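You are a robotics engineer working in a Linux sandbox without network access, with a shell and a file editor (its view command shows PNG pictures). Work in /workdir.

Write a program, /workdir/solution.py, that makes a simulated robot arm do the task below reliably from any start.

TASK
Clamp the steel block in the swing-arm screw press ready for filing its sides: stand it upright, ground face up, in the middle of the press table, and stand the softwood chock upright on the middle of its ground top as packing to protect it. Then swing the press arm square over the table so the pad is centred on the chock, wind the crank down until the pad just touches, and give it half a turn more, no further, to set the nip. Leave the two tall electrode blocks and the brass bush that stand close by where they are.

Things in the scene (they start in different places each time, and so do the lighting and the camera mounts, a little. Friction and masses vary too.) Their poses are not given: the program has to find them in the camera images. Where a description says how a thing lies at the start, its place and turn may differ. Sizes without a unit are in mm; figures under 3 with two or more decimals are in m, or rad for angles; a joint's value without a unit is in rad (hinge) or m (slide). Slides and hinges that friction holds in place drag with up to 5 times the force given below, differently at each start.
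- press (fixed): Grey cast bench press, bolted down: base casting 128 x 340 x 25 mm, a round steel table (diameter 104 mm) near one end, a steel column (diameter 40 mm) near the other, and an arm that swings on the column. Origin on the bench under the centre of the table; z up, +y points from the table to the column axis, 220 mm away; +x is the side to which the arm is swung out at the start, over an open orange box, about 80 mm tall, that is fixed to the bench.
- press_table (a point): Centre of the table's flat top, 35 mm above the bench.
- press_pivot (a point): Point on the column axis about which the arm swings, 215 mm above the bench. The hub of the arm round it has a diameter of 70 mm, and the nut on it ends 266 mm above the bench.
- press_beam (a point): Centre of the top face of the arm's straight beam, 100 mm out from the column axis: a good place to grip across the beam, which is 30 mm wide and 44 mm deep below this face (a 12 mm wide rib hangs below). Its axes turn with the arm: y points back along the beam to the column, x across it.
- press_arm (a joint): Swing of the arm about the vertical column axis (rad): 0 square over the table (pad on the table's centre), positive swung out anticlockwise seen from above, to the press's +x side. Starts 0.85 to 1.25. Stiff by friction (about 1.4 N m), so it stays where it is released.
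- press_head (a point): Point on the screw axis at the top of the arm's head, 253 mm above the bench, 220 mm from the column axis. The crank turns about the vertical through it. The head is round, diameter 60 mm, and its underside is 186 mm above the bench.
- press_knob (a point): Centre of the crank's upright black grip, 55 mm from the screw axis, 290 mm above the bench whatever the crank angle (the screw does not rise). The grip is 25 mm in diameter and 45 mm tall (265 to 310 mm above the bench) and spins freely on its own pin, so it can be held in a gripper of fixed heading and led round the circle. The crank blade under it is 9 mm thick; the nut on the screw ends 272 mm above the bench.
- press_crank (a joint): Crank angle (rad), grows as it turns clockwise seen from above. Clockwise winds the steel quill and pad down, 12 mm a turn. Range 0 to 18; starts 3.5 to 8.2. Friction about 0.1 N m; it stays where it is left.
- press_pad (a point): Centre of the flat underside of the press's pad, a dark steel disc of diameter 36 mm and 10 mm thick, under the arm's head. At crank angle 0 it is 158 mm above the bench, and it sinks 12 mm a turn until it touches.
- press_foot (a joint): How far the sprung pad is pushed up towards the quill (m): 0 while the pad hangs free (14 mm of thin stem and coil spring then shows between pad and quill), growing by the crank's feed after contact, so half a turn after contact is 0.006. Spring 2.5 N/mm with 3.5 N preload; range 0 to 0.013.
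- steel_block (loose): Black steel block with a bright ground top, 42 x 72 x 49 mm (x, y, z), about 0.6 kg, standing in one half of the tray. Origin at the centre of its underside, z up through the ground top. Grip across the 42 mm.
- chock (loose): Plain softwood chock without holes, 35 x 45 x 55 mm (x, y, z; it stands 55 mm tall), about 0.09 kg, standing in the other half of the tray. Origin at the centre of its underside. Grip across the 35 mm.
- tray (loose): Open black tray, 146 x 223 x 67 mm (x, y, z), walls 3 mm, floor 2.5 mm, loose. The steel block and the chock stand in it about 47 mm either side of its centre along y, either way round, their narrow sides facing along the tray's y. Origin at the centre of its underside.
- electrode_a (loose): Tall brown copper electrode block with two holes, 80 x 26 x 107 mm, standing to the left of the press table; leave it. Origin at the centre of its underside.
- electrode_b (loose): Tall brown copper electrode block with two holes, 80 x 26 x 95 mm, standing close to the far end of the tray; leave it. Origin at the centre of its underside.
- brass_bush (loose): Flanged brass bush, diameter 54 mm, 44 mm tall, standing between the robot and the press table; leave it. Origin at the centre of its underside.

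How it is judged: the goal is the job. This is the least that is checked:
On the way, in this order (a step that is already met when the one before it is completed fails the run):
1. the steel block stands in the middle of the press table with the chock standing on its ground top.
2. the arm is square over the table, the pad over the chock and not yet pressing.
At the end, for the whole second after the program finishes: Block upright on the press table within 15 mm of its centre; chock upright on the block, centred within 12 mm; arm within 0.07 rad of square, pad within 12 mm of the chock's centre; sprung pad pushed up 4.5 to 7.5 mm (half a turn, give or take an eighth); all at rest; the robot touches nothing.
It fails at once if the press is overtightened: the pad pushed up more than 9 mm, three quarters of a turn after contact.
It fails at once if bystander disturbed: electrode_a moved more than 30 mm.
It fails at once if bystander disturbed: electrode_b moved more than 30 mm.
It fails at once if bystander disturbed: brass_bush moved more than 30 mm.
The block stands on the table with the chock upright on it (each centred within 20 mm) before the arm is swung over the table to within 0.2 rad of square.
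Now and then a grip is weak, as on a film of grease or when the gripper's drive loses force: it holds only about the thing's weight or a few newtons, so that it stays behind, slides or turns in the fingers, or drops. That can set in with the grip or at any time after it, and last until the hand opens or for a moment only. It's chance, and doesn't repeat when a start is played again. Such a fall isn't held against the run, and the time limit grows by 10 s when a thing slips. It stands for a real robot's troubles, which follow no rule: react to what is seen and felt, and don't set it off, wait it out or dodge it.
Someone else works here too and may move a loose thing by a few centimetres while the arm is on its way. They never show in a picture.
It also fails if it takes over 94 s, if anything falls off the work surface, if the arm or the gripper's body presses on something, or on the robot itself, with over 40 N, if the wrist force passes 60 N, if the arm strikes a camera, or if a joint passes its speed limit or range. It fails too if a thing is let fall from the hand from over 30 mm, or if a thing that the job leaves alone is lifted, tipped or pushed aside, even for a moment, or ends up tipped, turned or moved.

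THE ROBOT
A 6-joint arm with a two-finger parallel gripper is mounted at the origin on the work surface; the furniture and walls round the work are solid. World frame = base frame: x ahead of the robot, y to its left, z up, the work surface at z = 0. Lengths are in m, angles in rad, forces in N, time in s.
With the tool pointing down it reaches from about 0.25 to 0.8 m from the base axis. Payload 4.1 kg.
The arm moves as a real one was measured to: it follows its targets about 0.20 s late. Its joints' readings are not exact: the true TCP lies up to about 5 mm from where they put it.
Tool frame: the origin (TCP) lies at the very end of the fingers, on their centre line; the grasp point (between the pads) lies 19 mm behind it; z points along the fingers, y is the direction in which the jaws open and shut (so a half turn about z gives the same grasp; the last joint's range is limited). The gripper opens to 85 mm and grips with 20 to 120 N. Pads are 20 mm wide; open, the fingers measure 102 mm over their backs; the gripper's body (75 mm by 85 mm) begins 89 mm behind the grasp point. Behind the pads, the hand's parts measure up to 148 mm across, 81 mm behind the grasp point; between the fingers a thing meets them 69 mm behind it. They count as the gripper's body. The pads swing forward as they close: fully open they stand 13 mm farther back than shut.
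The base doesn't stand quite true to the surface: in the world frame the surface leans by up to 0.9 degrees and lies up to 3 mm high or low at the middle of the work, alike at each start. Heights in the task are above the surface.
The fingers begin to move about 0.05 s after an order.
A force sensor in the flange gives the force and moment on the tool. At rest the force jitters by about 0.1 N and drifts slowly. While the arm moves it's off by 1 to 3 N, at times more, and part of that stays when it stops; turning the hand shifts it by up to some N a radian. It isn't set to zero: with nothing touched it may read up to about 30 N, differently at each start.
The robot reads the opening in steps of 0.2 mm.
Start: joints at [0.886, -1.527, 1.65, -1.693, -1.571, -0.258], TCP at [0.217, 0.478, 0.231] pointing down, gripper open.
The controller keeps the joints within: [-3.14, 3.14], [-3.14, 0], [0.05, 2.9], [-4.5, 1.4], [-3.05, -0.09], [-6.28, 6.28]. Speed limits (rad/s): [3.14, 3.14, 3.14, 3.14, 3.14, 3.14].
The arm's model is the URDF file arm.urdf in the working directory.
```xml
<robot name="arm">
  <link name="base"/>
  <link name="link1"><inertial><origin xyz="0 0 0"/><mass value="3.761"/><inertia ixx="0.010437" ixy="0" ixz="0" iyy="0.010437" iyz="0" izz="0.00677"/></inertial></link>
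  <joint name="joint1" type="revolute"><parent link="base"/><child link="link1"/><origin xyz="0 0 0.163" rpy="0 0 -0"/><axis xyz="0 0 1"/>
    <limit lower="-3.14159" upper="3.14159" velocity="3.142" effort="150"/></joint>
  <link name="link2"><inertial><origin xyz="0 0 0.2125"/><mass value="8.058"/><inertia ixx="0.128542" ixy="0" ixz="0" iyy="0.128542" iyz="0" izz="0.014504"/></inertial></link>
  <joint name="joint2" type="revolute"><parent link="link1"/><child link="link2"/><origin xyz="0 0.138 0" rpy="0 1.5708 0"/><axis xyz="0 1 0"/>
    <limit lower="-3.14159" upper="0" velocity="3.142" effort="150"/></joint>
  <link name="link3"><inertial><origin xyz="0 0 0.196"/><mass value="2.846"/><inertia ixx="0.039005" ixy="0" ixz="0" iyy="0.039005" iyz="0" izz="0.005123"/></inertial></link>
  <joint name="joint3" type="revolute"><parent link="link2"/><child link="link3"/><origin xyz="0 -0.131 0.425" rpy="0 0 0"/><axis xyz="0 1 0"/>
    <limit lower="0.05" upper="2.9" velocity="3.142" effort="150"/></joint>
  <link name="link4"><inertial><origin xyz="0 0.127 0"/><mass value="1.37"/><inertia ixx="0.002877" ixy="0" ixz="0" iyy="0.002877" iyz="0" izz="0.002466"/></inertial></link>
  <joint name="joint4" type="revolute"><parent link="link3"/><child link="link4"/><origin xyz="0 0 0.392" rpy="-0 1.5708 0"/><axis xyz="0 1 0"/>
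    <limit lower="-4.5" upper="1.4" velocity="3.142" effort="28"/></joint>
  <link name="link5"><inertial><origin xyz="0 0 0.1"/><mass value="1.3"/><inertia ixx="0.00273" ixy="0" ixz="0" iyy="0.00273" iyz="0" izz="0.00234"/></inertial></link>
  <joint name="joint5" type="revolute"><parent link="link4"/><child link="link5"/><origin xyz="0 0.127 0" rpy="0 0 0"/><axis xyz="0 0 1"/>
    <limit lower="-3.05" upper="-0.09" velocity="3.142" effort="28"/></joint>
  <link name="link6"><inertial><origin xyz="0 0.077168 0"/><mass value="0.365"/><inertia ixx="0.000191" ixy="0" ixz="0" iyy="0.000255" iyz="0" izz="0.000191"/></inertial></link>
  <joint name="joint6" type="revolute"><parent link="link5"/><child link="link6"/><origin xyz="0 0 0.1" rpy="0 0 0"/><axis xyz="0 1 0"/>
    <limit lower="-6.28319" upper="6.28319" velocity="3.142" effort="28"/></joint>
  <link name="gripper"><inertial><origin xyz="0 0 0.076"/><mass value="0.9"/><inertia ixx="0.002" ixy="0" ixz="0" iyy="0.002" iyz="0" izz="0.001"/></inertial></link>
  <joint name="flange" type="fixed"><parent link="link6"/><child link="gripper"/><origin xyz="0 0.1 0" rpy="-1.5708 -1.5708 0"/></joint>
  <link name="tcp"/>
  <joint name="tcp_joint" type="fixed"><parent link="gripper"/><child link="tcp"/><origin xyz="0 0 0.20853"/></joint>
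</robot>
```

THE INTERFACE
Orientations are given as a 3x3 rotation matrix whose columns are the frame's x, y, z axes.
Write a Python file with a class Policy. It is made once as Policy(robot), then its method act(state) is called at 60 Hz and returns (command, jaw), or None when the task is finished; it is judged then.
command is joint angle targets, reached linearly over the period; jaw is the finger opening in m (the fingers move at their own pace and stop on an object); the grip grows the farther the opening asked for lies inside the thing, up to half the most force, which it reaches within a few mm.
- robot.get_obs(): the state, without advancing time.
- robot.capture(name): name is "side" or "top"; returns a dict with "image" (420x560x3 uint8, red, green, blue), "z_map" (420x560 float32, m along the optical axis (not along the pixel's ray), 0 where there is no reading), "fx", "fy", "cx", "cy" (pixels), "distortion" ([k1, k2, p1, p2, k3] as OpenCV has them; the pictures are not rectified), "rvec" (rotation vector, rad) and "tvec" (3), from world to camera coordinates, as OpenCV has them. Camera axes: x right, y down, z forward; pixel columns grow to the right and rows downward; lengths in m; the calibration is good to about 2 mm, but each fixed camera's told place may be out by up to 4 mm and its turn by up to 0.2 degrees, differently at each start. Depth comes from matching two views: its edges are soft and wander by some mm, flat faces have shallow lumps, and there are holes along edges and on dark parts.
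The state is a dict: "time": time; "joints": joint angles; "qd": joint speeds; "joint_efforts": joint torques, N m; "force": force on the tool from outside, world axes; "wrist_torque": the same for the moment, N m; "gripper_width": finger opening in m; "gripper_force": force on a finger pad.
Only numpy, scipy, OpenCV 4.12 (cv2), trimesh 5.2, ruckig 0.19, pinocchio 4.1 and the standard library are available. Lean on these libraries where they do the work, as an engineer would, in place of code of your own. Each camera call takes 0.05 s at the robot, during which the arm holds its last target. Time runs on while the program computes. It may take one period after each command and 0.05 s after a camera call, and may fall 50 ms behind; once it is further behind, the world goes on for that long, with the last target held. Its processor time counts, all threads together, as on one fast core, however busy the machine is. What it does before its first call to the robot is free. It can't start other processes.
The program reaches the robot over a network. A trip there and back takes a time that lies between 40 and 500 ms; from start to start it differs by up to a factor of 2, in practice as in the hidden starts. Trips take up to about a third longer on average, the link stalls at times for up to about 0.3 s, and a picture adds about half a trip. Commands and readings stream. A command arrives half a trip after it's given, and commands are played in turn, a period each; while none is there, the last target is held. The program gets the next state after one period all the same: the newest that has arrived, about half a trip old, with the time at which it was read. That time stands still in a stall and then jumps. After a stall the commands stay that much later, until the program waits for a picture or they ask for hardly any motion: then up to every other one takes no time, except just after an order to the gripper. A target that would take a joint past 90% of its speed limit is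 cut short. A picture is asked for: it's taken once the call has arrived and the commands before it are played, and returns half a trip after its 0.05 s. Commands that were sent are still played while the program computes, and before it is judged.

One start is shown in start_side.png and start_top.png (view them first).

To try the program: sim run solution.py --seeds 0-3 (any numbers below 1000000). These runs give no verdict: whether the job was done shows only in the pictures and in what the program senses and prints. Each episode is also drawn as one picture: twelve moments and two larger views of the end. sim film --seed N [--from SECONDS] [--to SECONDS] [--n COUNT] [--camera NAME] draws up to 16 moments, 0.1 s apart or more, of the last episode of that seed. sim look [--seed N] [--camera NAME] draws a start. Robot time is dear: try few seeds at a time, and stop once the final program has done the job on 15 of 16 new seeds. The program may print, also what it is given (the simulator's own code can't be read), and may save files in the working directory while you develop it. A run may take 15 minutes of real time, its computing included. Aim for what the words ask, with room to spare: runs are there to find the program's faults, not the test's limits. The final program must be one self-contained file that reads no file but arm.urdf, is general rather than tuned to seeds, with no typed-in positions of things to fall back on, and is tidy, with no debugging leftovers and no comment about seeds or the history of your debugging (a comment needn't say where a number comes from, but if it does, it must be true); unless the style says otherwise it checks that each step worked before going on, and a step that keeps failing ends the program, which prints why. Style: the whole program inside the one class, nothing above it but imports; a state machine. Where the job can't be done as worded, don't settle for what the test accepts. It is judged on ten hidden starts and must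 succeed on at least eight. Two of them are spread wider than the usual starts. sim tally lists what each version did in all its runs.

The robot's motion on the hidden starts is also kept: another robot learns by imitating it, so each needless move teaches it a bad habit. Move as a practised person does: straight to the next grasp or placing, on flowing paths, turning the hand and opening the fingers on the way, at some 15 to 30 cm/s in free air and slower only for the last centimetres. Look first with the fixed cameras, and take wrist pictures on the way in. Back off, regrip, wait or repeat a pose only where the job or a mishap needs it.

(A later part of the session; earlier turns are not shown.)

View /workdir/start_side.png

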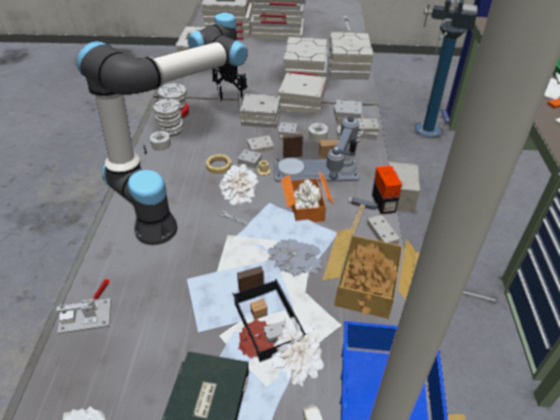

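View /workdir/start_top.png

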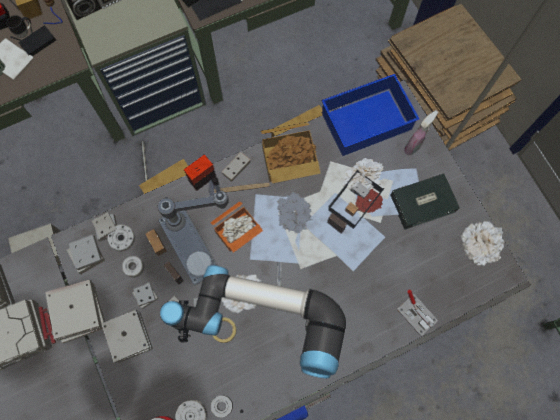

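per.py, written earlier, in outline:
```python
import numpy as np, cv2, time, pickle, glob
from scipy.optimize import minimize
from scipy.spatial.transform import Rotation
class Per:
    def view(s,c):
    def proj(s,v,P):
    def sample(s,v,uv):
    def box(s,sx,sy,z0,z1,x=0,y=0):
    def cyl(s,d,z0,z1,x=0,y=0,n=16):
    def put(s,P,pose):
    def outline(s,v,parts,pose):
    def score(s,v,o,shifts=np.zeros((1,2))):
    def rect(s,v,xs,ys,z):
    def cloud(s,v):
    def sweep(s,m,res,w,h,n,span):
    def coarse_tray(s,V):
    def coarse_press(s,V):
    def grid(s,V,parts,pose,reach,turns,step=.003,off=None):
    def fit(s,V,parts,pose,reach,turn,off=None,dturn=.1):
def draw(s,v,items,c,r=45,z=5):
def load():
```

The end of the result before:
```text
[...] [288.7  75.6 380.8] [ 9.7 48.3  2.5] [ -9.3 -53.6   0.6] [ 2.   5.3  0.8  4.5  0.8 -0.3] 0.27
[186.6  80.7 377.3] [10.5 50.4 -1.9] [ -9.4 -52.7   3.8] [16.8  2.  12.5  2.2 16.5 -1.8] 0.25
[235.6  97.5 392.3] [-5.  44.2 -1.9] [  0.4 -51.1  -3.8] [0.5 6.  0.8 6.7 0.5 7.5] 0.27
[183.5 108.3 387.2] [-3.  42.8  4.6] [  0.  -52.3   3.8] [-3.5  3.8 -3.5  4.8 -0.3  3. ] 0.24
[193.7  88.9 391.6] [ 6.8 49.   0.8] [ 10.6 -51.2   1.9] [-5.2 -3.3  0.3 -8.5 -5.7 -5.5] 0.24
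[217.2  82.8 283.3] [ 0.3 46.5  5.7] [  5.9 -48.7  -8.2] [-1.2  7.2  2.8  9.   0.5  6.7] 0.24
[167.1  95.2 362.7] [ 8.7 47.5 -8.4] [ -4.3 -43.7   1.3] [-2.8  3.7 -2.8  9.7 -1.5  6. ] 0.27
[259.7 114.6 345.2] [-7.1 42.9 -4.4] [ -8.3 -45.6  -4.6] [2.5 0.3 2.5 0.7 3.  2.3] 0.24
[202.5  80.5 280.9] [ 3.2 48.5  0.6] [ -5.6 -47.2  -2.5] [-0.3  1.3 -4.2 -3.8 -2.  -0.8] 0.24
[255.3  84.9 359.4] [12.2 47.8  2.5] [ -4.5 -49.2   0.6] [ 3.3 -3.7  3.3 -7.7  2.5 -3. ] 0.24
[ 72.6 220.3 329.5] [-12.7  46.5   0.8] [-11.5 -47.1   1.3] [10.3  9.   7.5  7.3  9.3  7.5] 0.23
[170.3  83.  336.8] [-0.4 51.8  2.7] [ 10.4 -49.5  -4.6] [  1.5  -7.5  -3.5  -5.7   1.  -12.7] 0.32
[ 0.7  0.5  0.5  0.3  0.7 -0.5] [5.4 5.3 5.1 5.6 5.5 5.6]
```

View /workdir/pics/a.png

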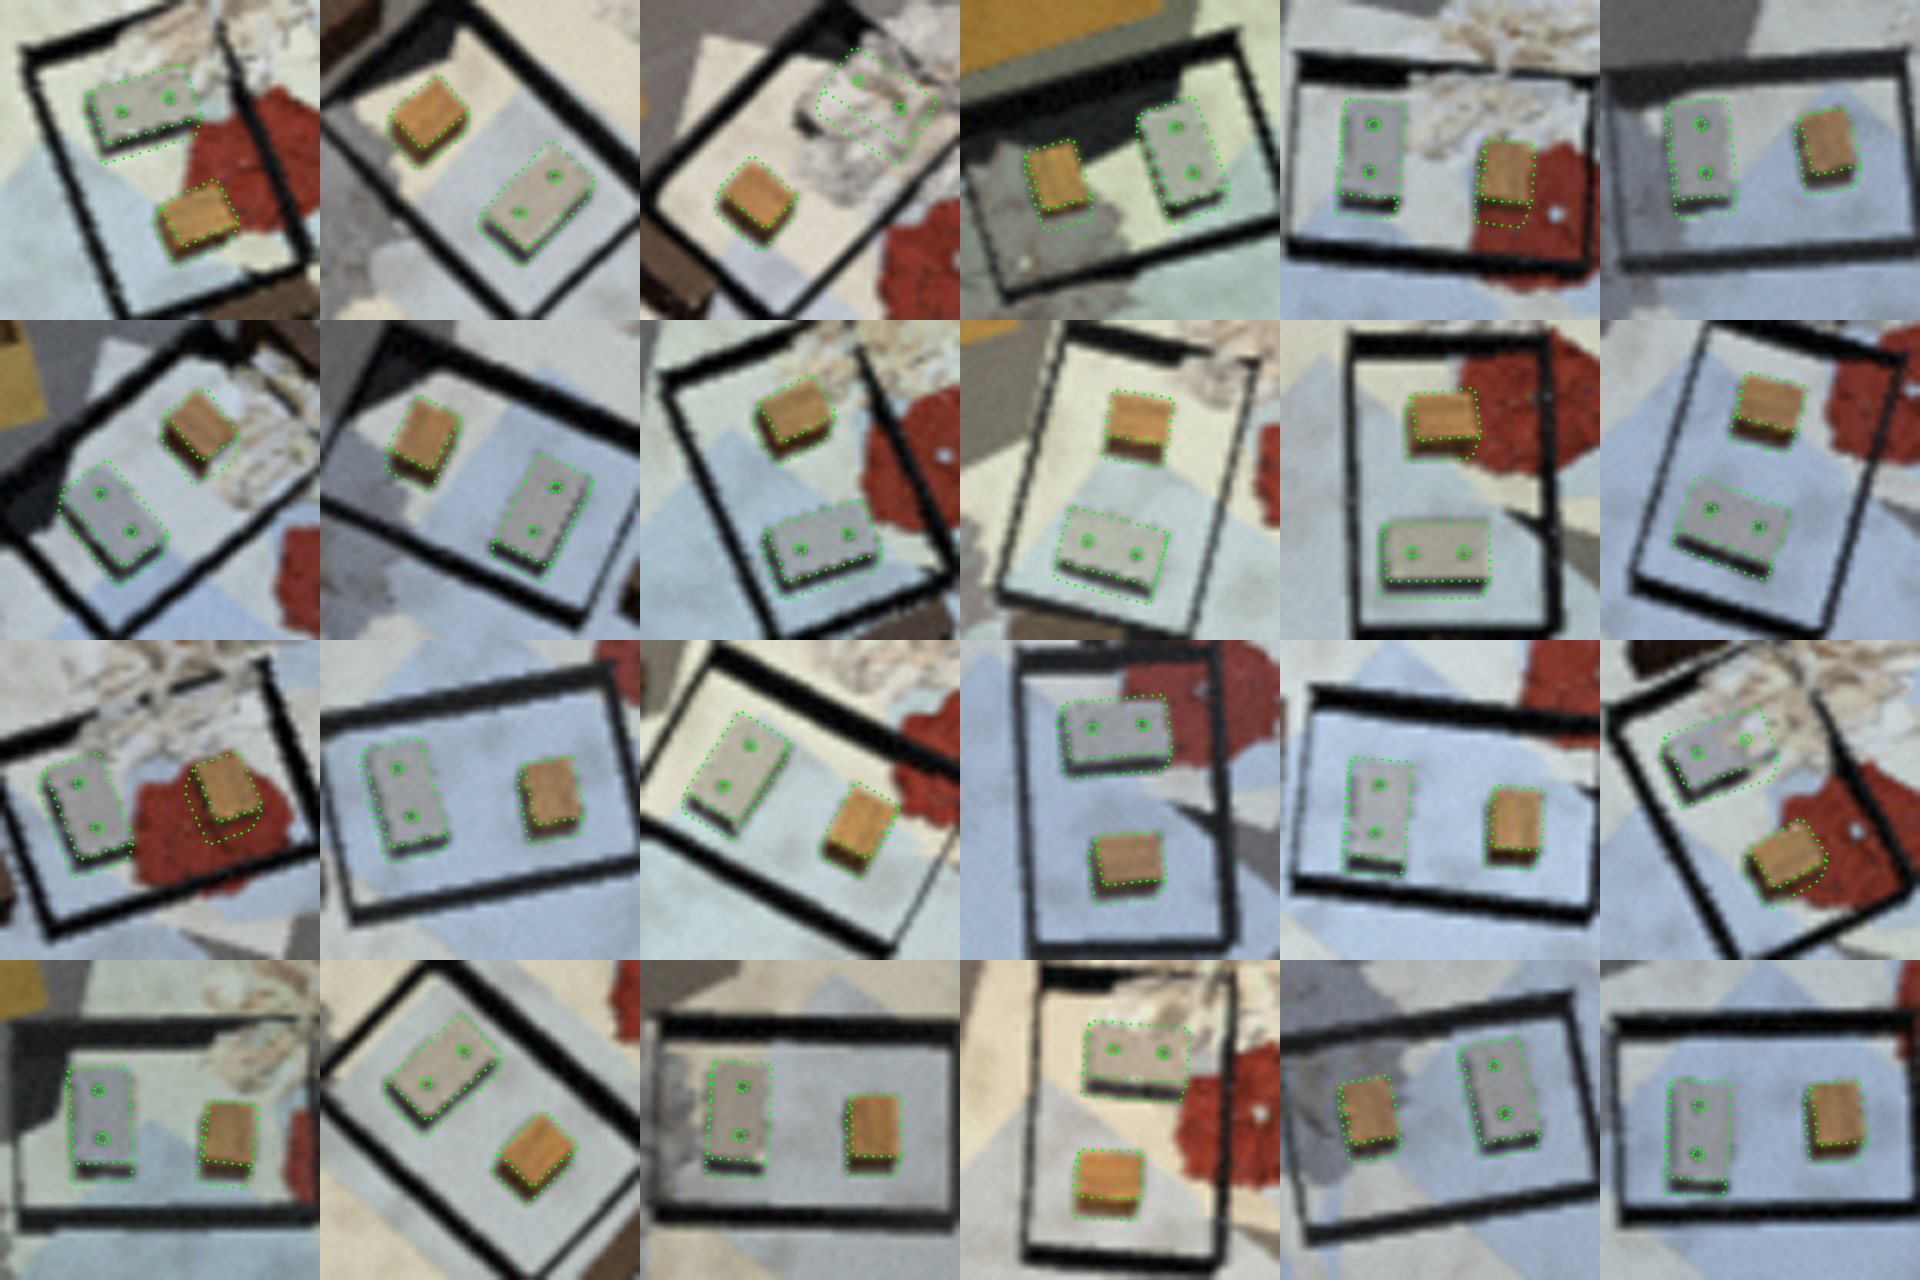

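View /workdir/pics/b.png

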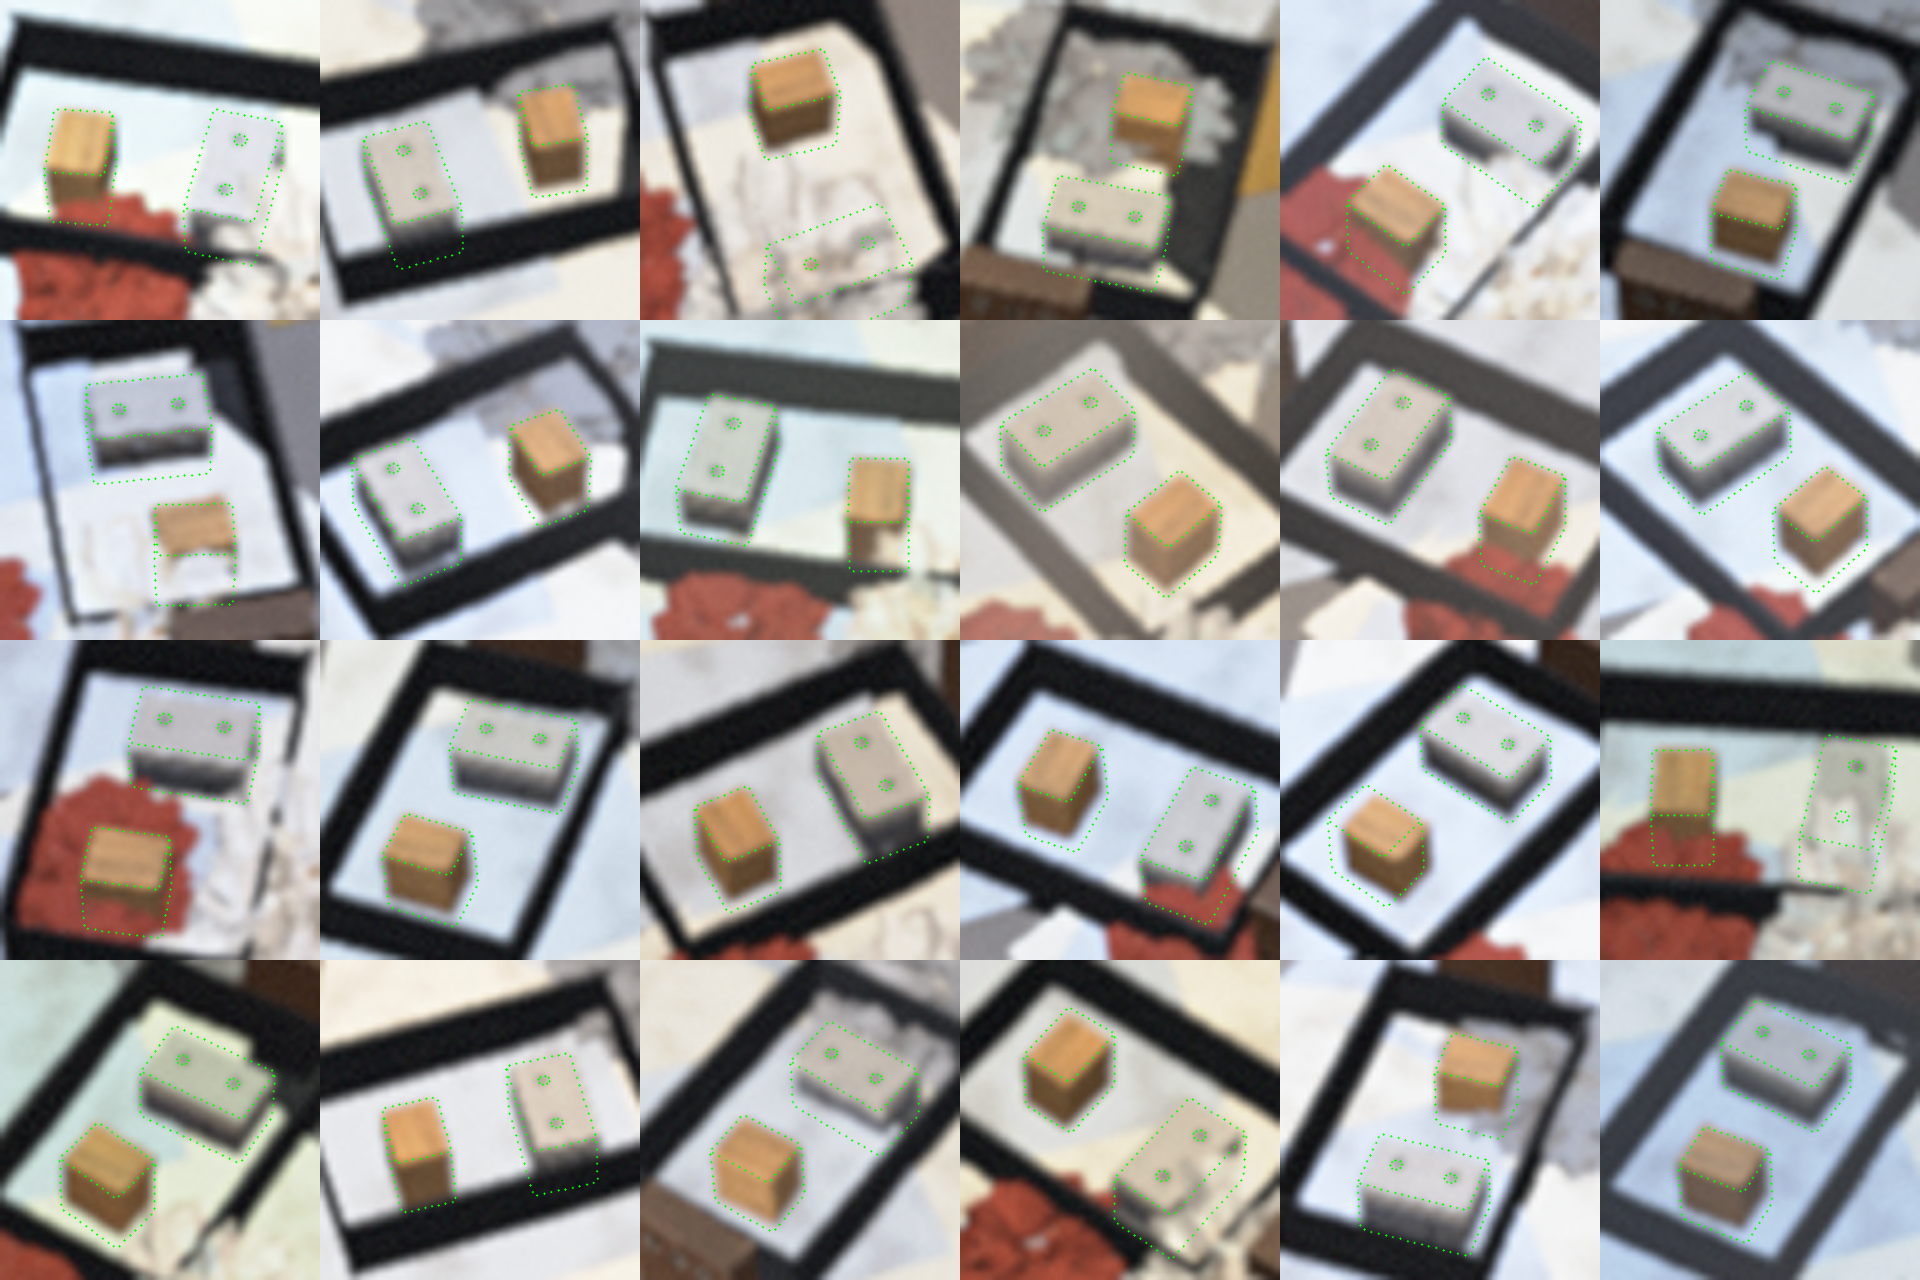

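```bash
cd /workdir; cat > t4.py <<'E'
from per import *
np.set_printoptions(precision=1,suppress=True,linewidth=200)
s=Per(); D=load(); 
VV=[[s.view(d[n][0]) for n in('top','side')] for d in D]
# arm frame: origin on column axis, head at -y
arm=[(s.cyl(.022,.255,.266),-1,2),(s.cyl(.07,.185,.248),0,.5),(s.box(.03,.15,.237,.237,0,-.112),1,1),(s.cyl(.06,.186,.247,0,-.22),0,.5),(s.cyl(.02,.257,.268,0,-.22),-1,1)]
table=[(s.cyl(.104,.035,.035,n=24),1,1)]
knob=[(s.cyl(.025,.265,.31),-1,1)]
T=[[],[]];dd=[];out=[]
for V in VV:
    _,x,y,a=s.coarse_press(V)
    c=[]
    for b in(a,a+np.pi):
        p=[x-.11*np.sin(b),y+.11*np.cos(b),0,b]
        c.append(s.fit(V[:1],arm,p,.03,.16,dturn=.04))
    A=max(c,key=lambda c:c[1])[0]
    AA=[s.fit([v],arm,A,.018,.02,dturn=.02)[0] for v in V]
    TT=[];KK=[]
    for v,A in zip(V,AA):
        ang=A[3]-np.arange(.6,1.5,.01); P=A[:3]+.22*np.column_stack([np.sin(ang),-np.cos(ang),0*ang])
        o=s.outline(v,table,np.append(P[45],0)); sc=s.score(v,o,s.proj(v,P+[0,0,.035])-s.proj(v,P[45]+[0,0,.035]))
        TT.append(s.fit([v],table,np.append(P[sc.argmax()],0),.009,0)[0])
    ang=np.arange(0,2*np.pi,.02);sc=0;H=[]
    for v,A in zip(V,AA):
        h=s.put(np.array([0,-.22,0]),A); H.append(h); P=h+.055*np.column_stack([np.cos(ang+A[3]),np.sin(ang+A[3]),0*ang])
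        sc=sc+s.score(v,s.outline(v,knob,np.append(h,0)),s.proj(v,P+[0,0,.29])-s.proj(v,h+[0,0,.29]))
    k=ang[sc.argmax()]
    KK=[s.fit([v],knob,np.append(h+.055*np.array([np.cos(k+A[3]),np.sin(k+A[3]),0]),0),.006,0)[0] for v,A,h in zip(V,AA,H)]
    dd.append(np.r_[(TT[0]-TT[1])[:2],(AA[0]-AA[1])[:2],(H[0]-H[1])[:2],(KK[0]-KK[1])[:2],[np.linalg.norm((t-A)[:2])-.22 for t,A in zip(TT,AA)],[np.linalg.norm((t[:3]-h)[:2])-.055 for t,h in zip(KK,H)]]*1e3)
    yaw=np.arctan2(*(AA[0]-TT[0])[1::-1])-np.pi/2
    print(np.array([c[0][1],c[1][1]]),TT[0][:2]*1e3,np.degrees([yaw,(AA[0][3]-yaw)%(2*np.pi),k]),dd[-1])
    out.append((AA,TT,k))
    for j in(0,1): T[j].append(draw(s,V[j],[(arm,AA[j]),(table,TT[j]),(knob,KK[j])],AA[0][:3]+[-.1,-.06,.15],60,4)) 
print(np.mean(dd,0),np.std(dd,0)); print(np.sort(np.degrees([o[2] for o in out])))
pickle.dump(out,open('press.pkl','wb'))
sheet(T[0][:12],'a',4);sheet(T[1][:12],'b',4)
E
export OMP_NUM_THREADS=1 OPENBLAS_NUM_THREADS=1; python3 t4.py
```

View /workdir/pics/a.png

View /workdir/pics/b.png

```text
[253.1 290.9] [469.2 332.2] [-94.6  67.7 347.2] [  5.9 -15.    3.8  -5.7  -0.2  -3.8   3.1  -2.9  -2.    1.1   3.6   1.7]
[246.1 294.2] [500.1 333. ] [-90.4  62.7 269.3] [  6.1 -10.9   3.8  -2.   -0.6   0.2   3.4   2.5  -1.5   1.1   1.2   5. ]
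[211.9 245.6] [454.1 322.2] [-85.8  69.5 102. ] [-3.1 -6.3 -4.   6.7 -6.   7.3 -2.5  7.  -2.3 -2.  -0.6 -0.6]
[207.9 254.6] [478.  325.4] [-79.6  66.2 354.1] [ -6.3   4.   -7.8  12.8 -10.   13.3  -6.   14.7  -2.2  -2.2   3.3   0. ]
[246.9 279.5] [476.9 344. ] [-95.4  61.2  85.9] [-0.2 -2.8 -2.7  8.  -9.3 12.3 -5.  11.1 -2.1  1.8  1.6 -0. ]
[197.4 248.1] [496.3 333.4] [-80.4  66.3  12.6] [ -5.2 -13.4  -7.2  -5.5  -6.4  -5.7  -3.6  -4.   -2.4  -1.5   1.7  -0.9]
[188.3 206.6] [492.  355.9] [-91.2  57.6 105.4] [  3.8 -13.3   2.   -3.5  -3.3  -0.1   4.   -7.1  -1.8   0.5  -1.3   2.8]
[224.9 272.4] [482.7 362. ] [-91.9  53.1 334.6] [  4.6 -12.6   2.5   3.7   4.8   1.9   3.7   3.2  -2.8   0.4   1.9   3.6]
[210.5 254.1] [463.8 332.5] [-85.2  60.1 263.6] [-2.  -8.6 -4.5  1.  -8.6  2.9 -4.6  3.7 -2.2 -0.3  0.6  3.3]
[197.8 234. ] [489.8 332.4] [-93.8  62.1  88.2] [  2.3 -11.1   1.5  -2.7  -2.6  -0.3  -0.1  -4.7  -1.9  -0.4   0.1   2.4]
[235.1 268.6] [447.  338.8] [-95.6  68.4  41.3] [ -7.4 -13.5  -6.8  -4.8  -9.8  -3.2  -7.8   0.5   0.3   0.7   3.7   0.9]
[195.6 233.3] [469.3 342.5] [-82.9  66.9 106.6] [ 14.3 -10.3  11.   -2.5   7.8  -1.6  11.6   5.4  -2.9  -0.5  -0.2  -7.2]
[234.  270.9] [465.9 369.5] [-93.7  53.7 122.6] [ 7.4 -3.5  3.8  4.   1.5  5.9  3.5 12.3 -3.7  0.6 -1.  -7.6]
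[238.4 285.4] [458.5 340.6] [-91.6  61.6  11.5] [15.2 -6.6 12.2  0.2 11.   1.  13.4  7.6 -1.5  1.8  1.4  1.7]
[211.2 279.9] [479.1 356.8] [-80.8  65.5 271.6] [ 2.2  2.3 -1.   9.2 -3.8 10.   0.2 16.9 -2.9 -0.7  1.1  8.7]
[219.4 259.4] [486.  351.1] [-95.7  55.4  64.2] [ 0.4 -2.  -2.7  9.  -2.9  9.1  0.7 10.3 -4.3  0.1  1.8 -1.9]
[231.3 274.3] [476.8 331.9] [-90.3  68.5 120.3] [-4.4 -9.4 -8.2 -2.  -5.  -3.3 -7.9 -2.7 -4.7 -0.7  2.9  1.9]
[207.5 240.5] [474.4 370.8] [-95.   67.   17.2] [ 4.3  1.4  1.   9.  -0.7  9.9  3.2 13.4 -2.8  1.3  3.6  0.5]
[229.5 270.3] [488.7 324.8] [-90.   54.2 342.6] [-0.6  2.7 -1.5  9.8 -2.3 10.3 -0.5 16.9 -2.  -1.   1.7  6. ]
[217.6 266.6] [457.8 359.4] [-96.1  65.5 333.5] [ 3.2 -9.3  0.7  1.3 -0.   1.7  0.3  4.1 -1.7  2.1  3.1  5. ]
[217.7 240.9] [462.9 333. ] [-87.   62.7 338. ] [-2.2 -1.5 -3.2  6.5  3.4  3.4 -2.5 -1.1 -2.3 -1.5  2.5  3.3]
[212.6 248.3] [485.8 343.2] [-94.4  67.3  22.9] [  9.2 -12.1   6.8  -4.2   4.7  -3.2   7.4   2.7  -1.4   1.8   5.2   3. ]
[196.9 229. ] [496.  354.6] [-95.   60.5  10.3] [ 9.5  3.   8.7 11.   8.9 10.9  8.4 16.  -1.3  0.3  1.7  4.3]
[248.8 290. ] [468.6 321. ] [-84.6  64.7 287.6] [  0.  -18.8  -3.8 -13.   -3.8 -13.   -0.8  -4.3  -2.5   0.8   1.    9.8]
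[ 2.4 -7.   0.2  1.9 -1.4  2.7  0.9  5.1 -2.3  0.1  1.7  1.9] [5.9 6.5 5.6 6.5 5.7 6.5 5.5 7.4 1.  1.2 1.6 3.9]
[ 10.3  11.5  12.6  17.2  22.9  41.3  64.2  85.9  88.2 102.  105.4 106.6 120.3 122.6 263.6 269.3 271.6 287.6 333.5 334.6 338.  342.6 347.2 354.1]
```

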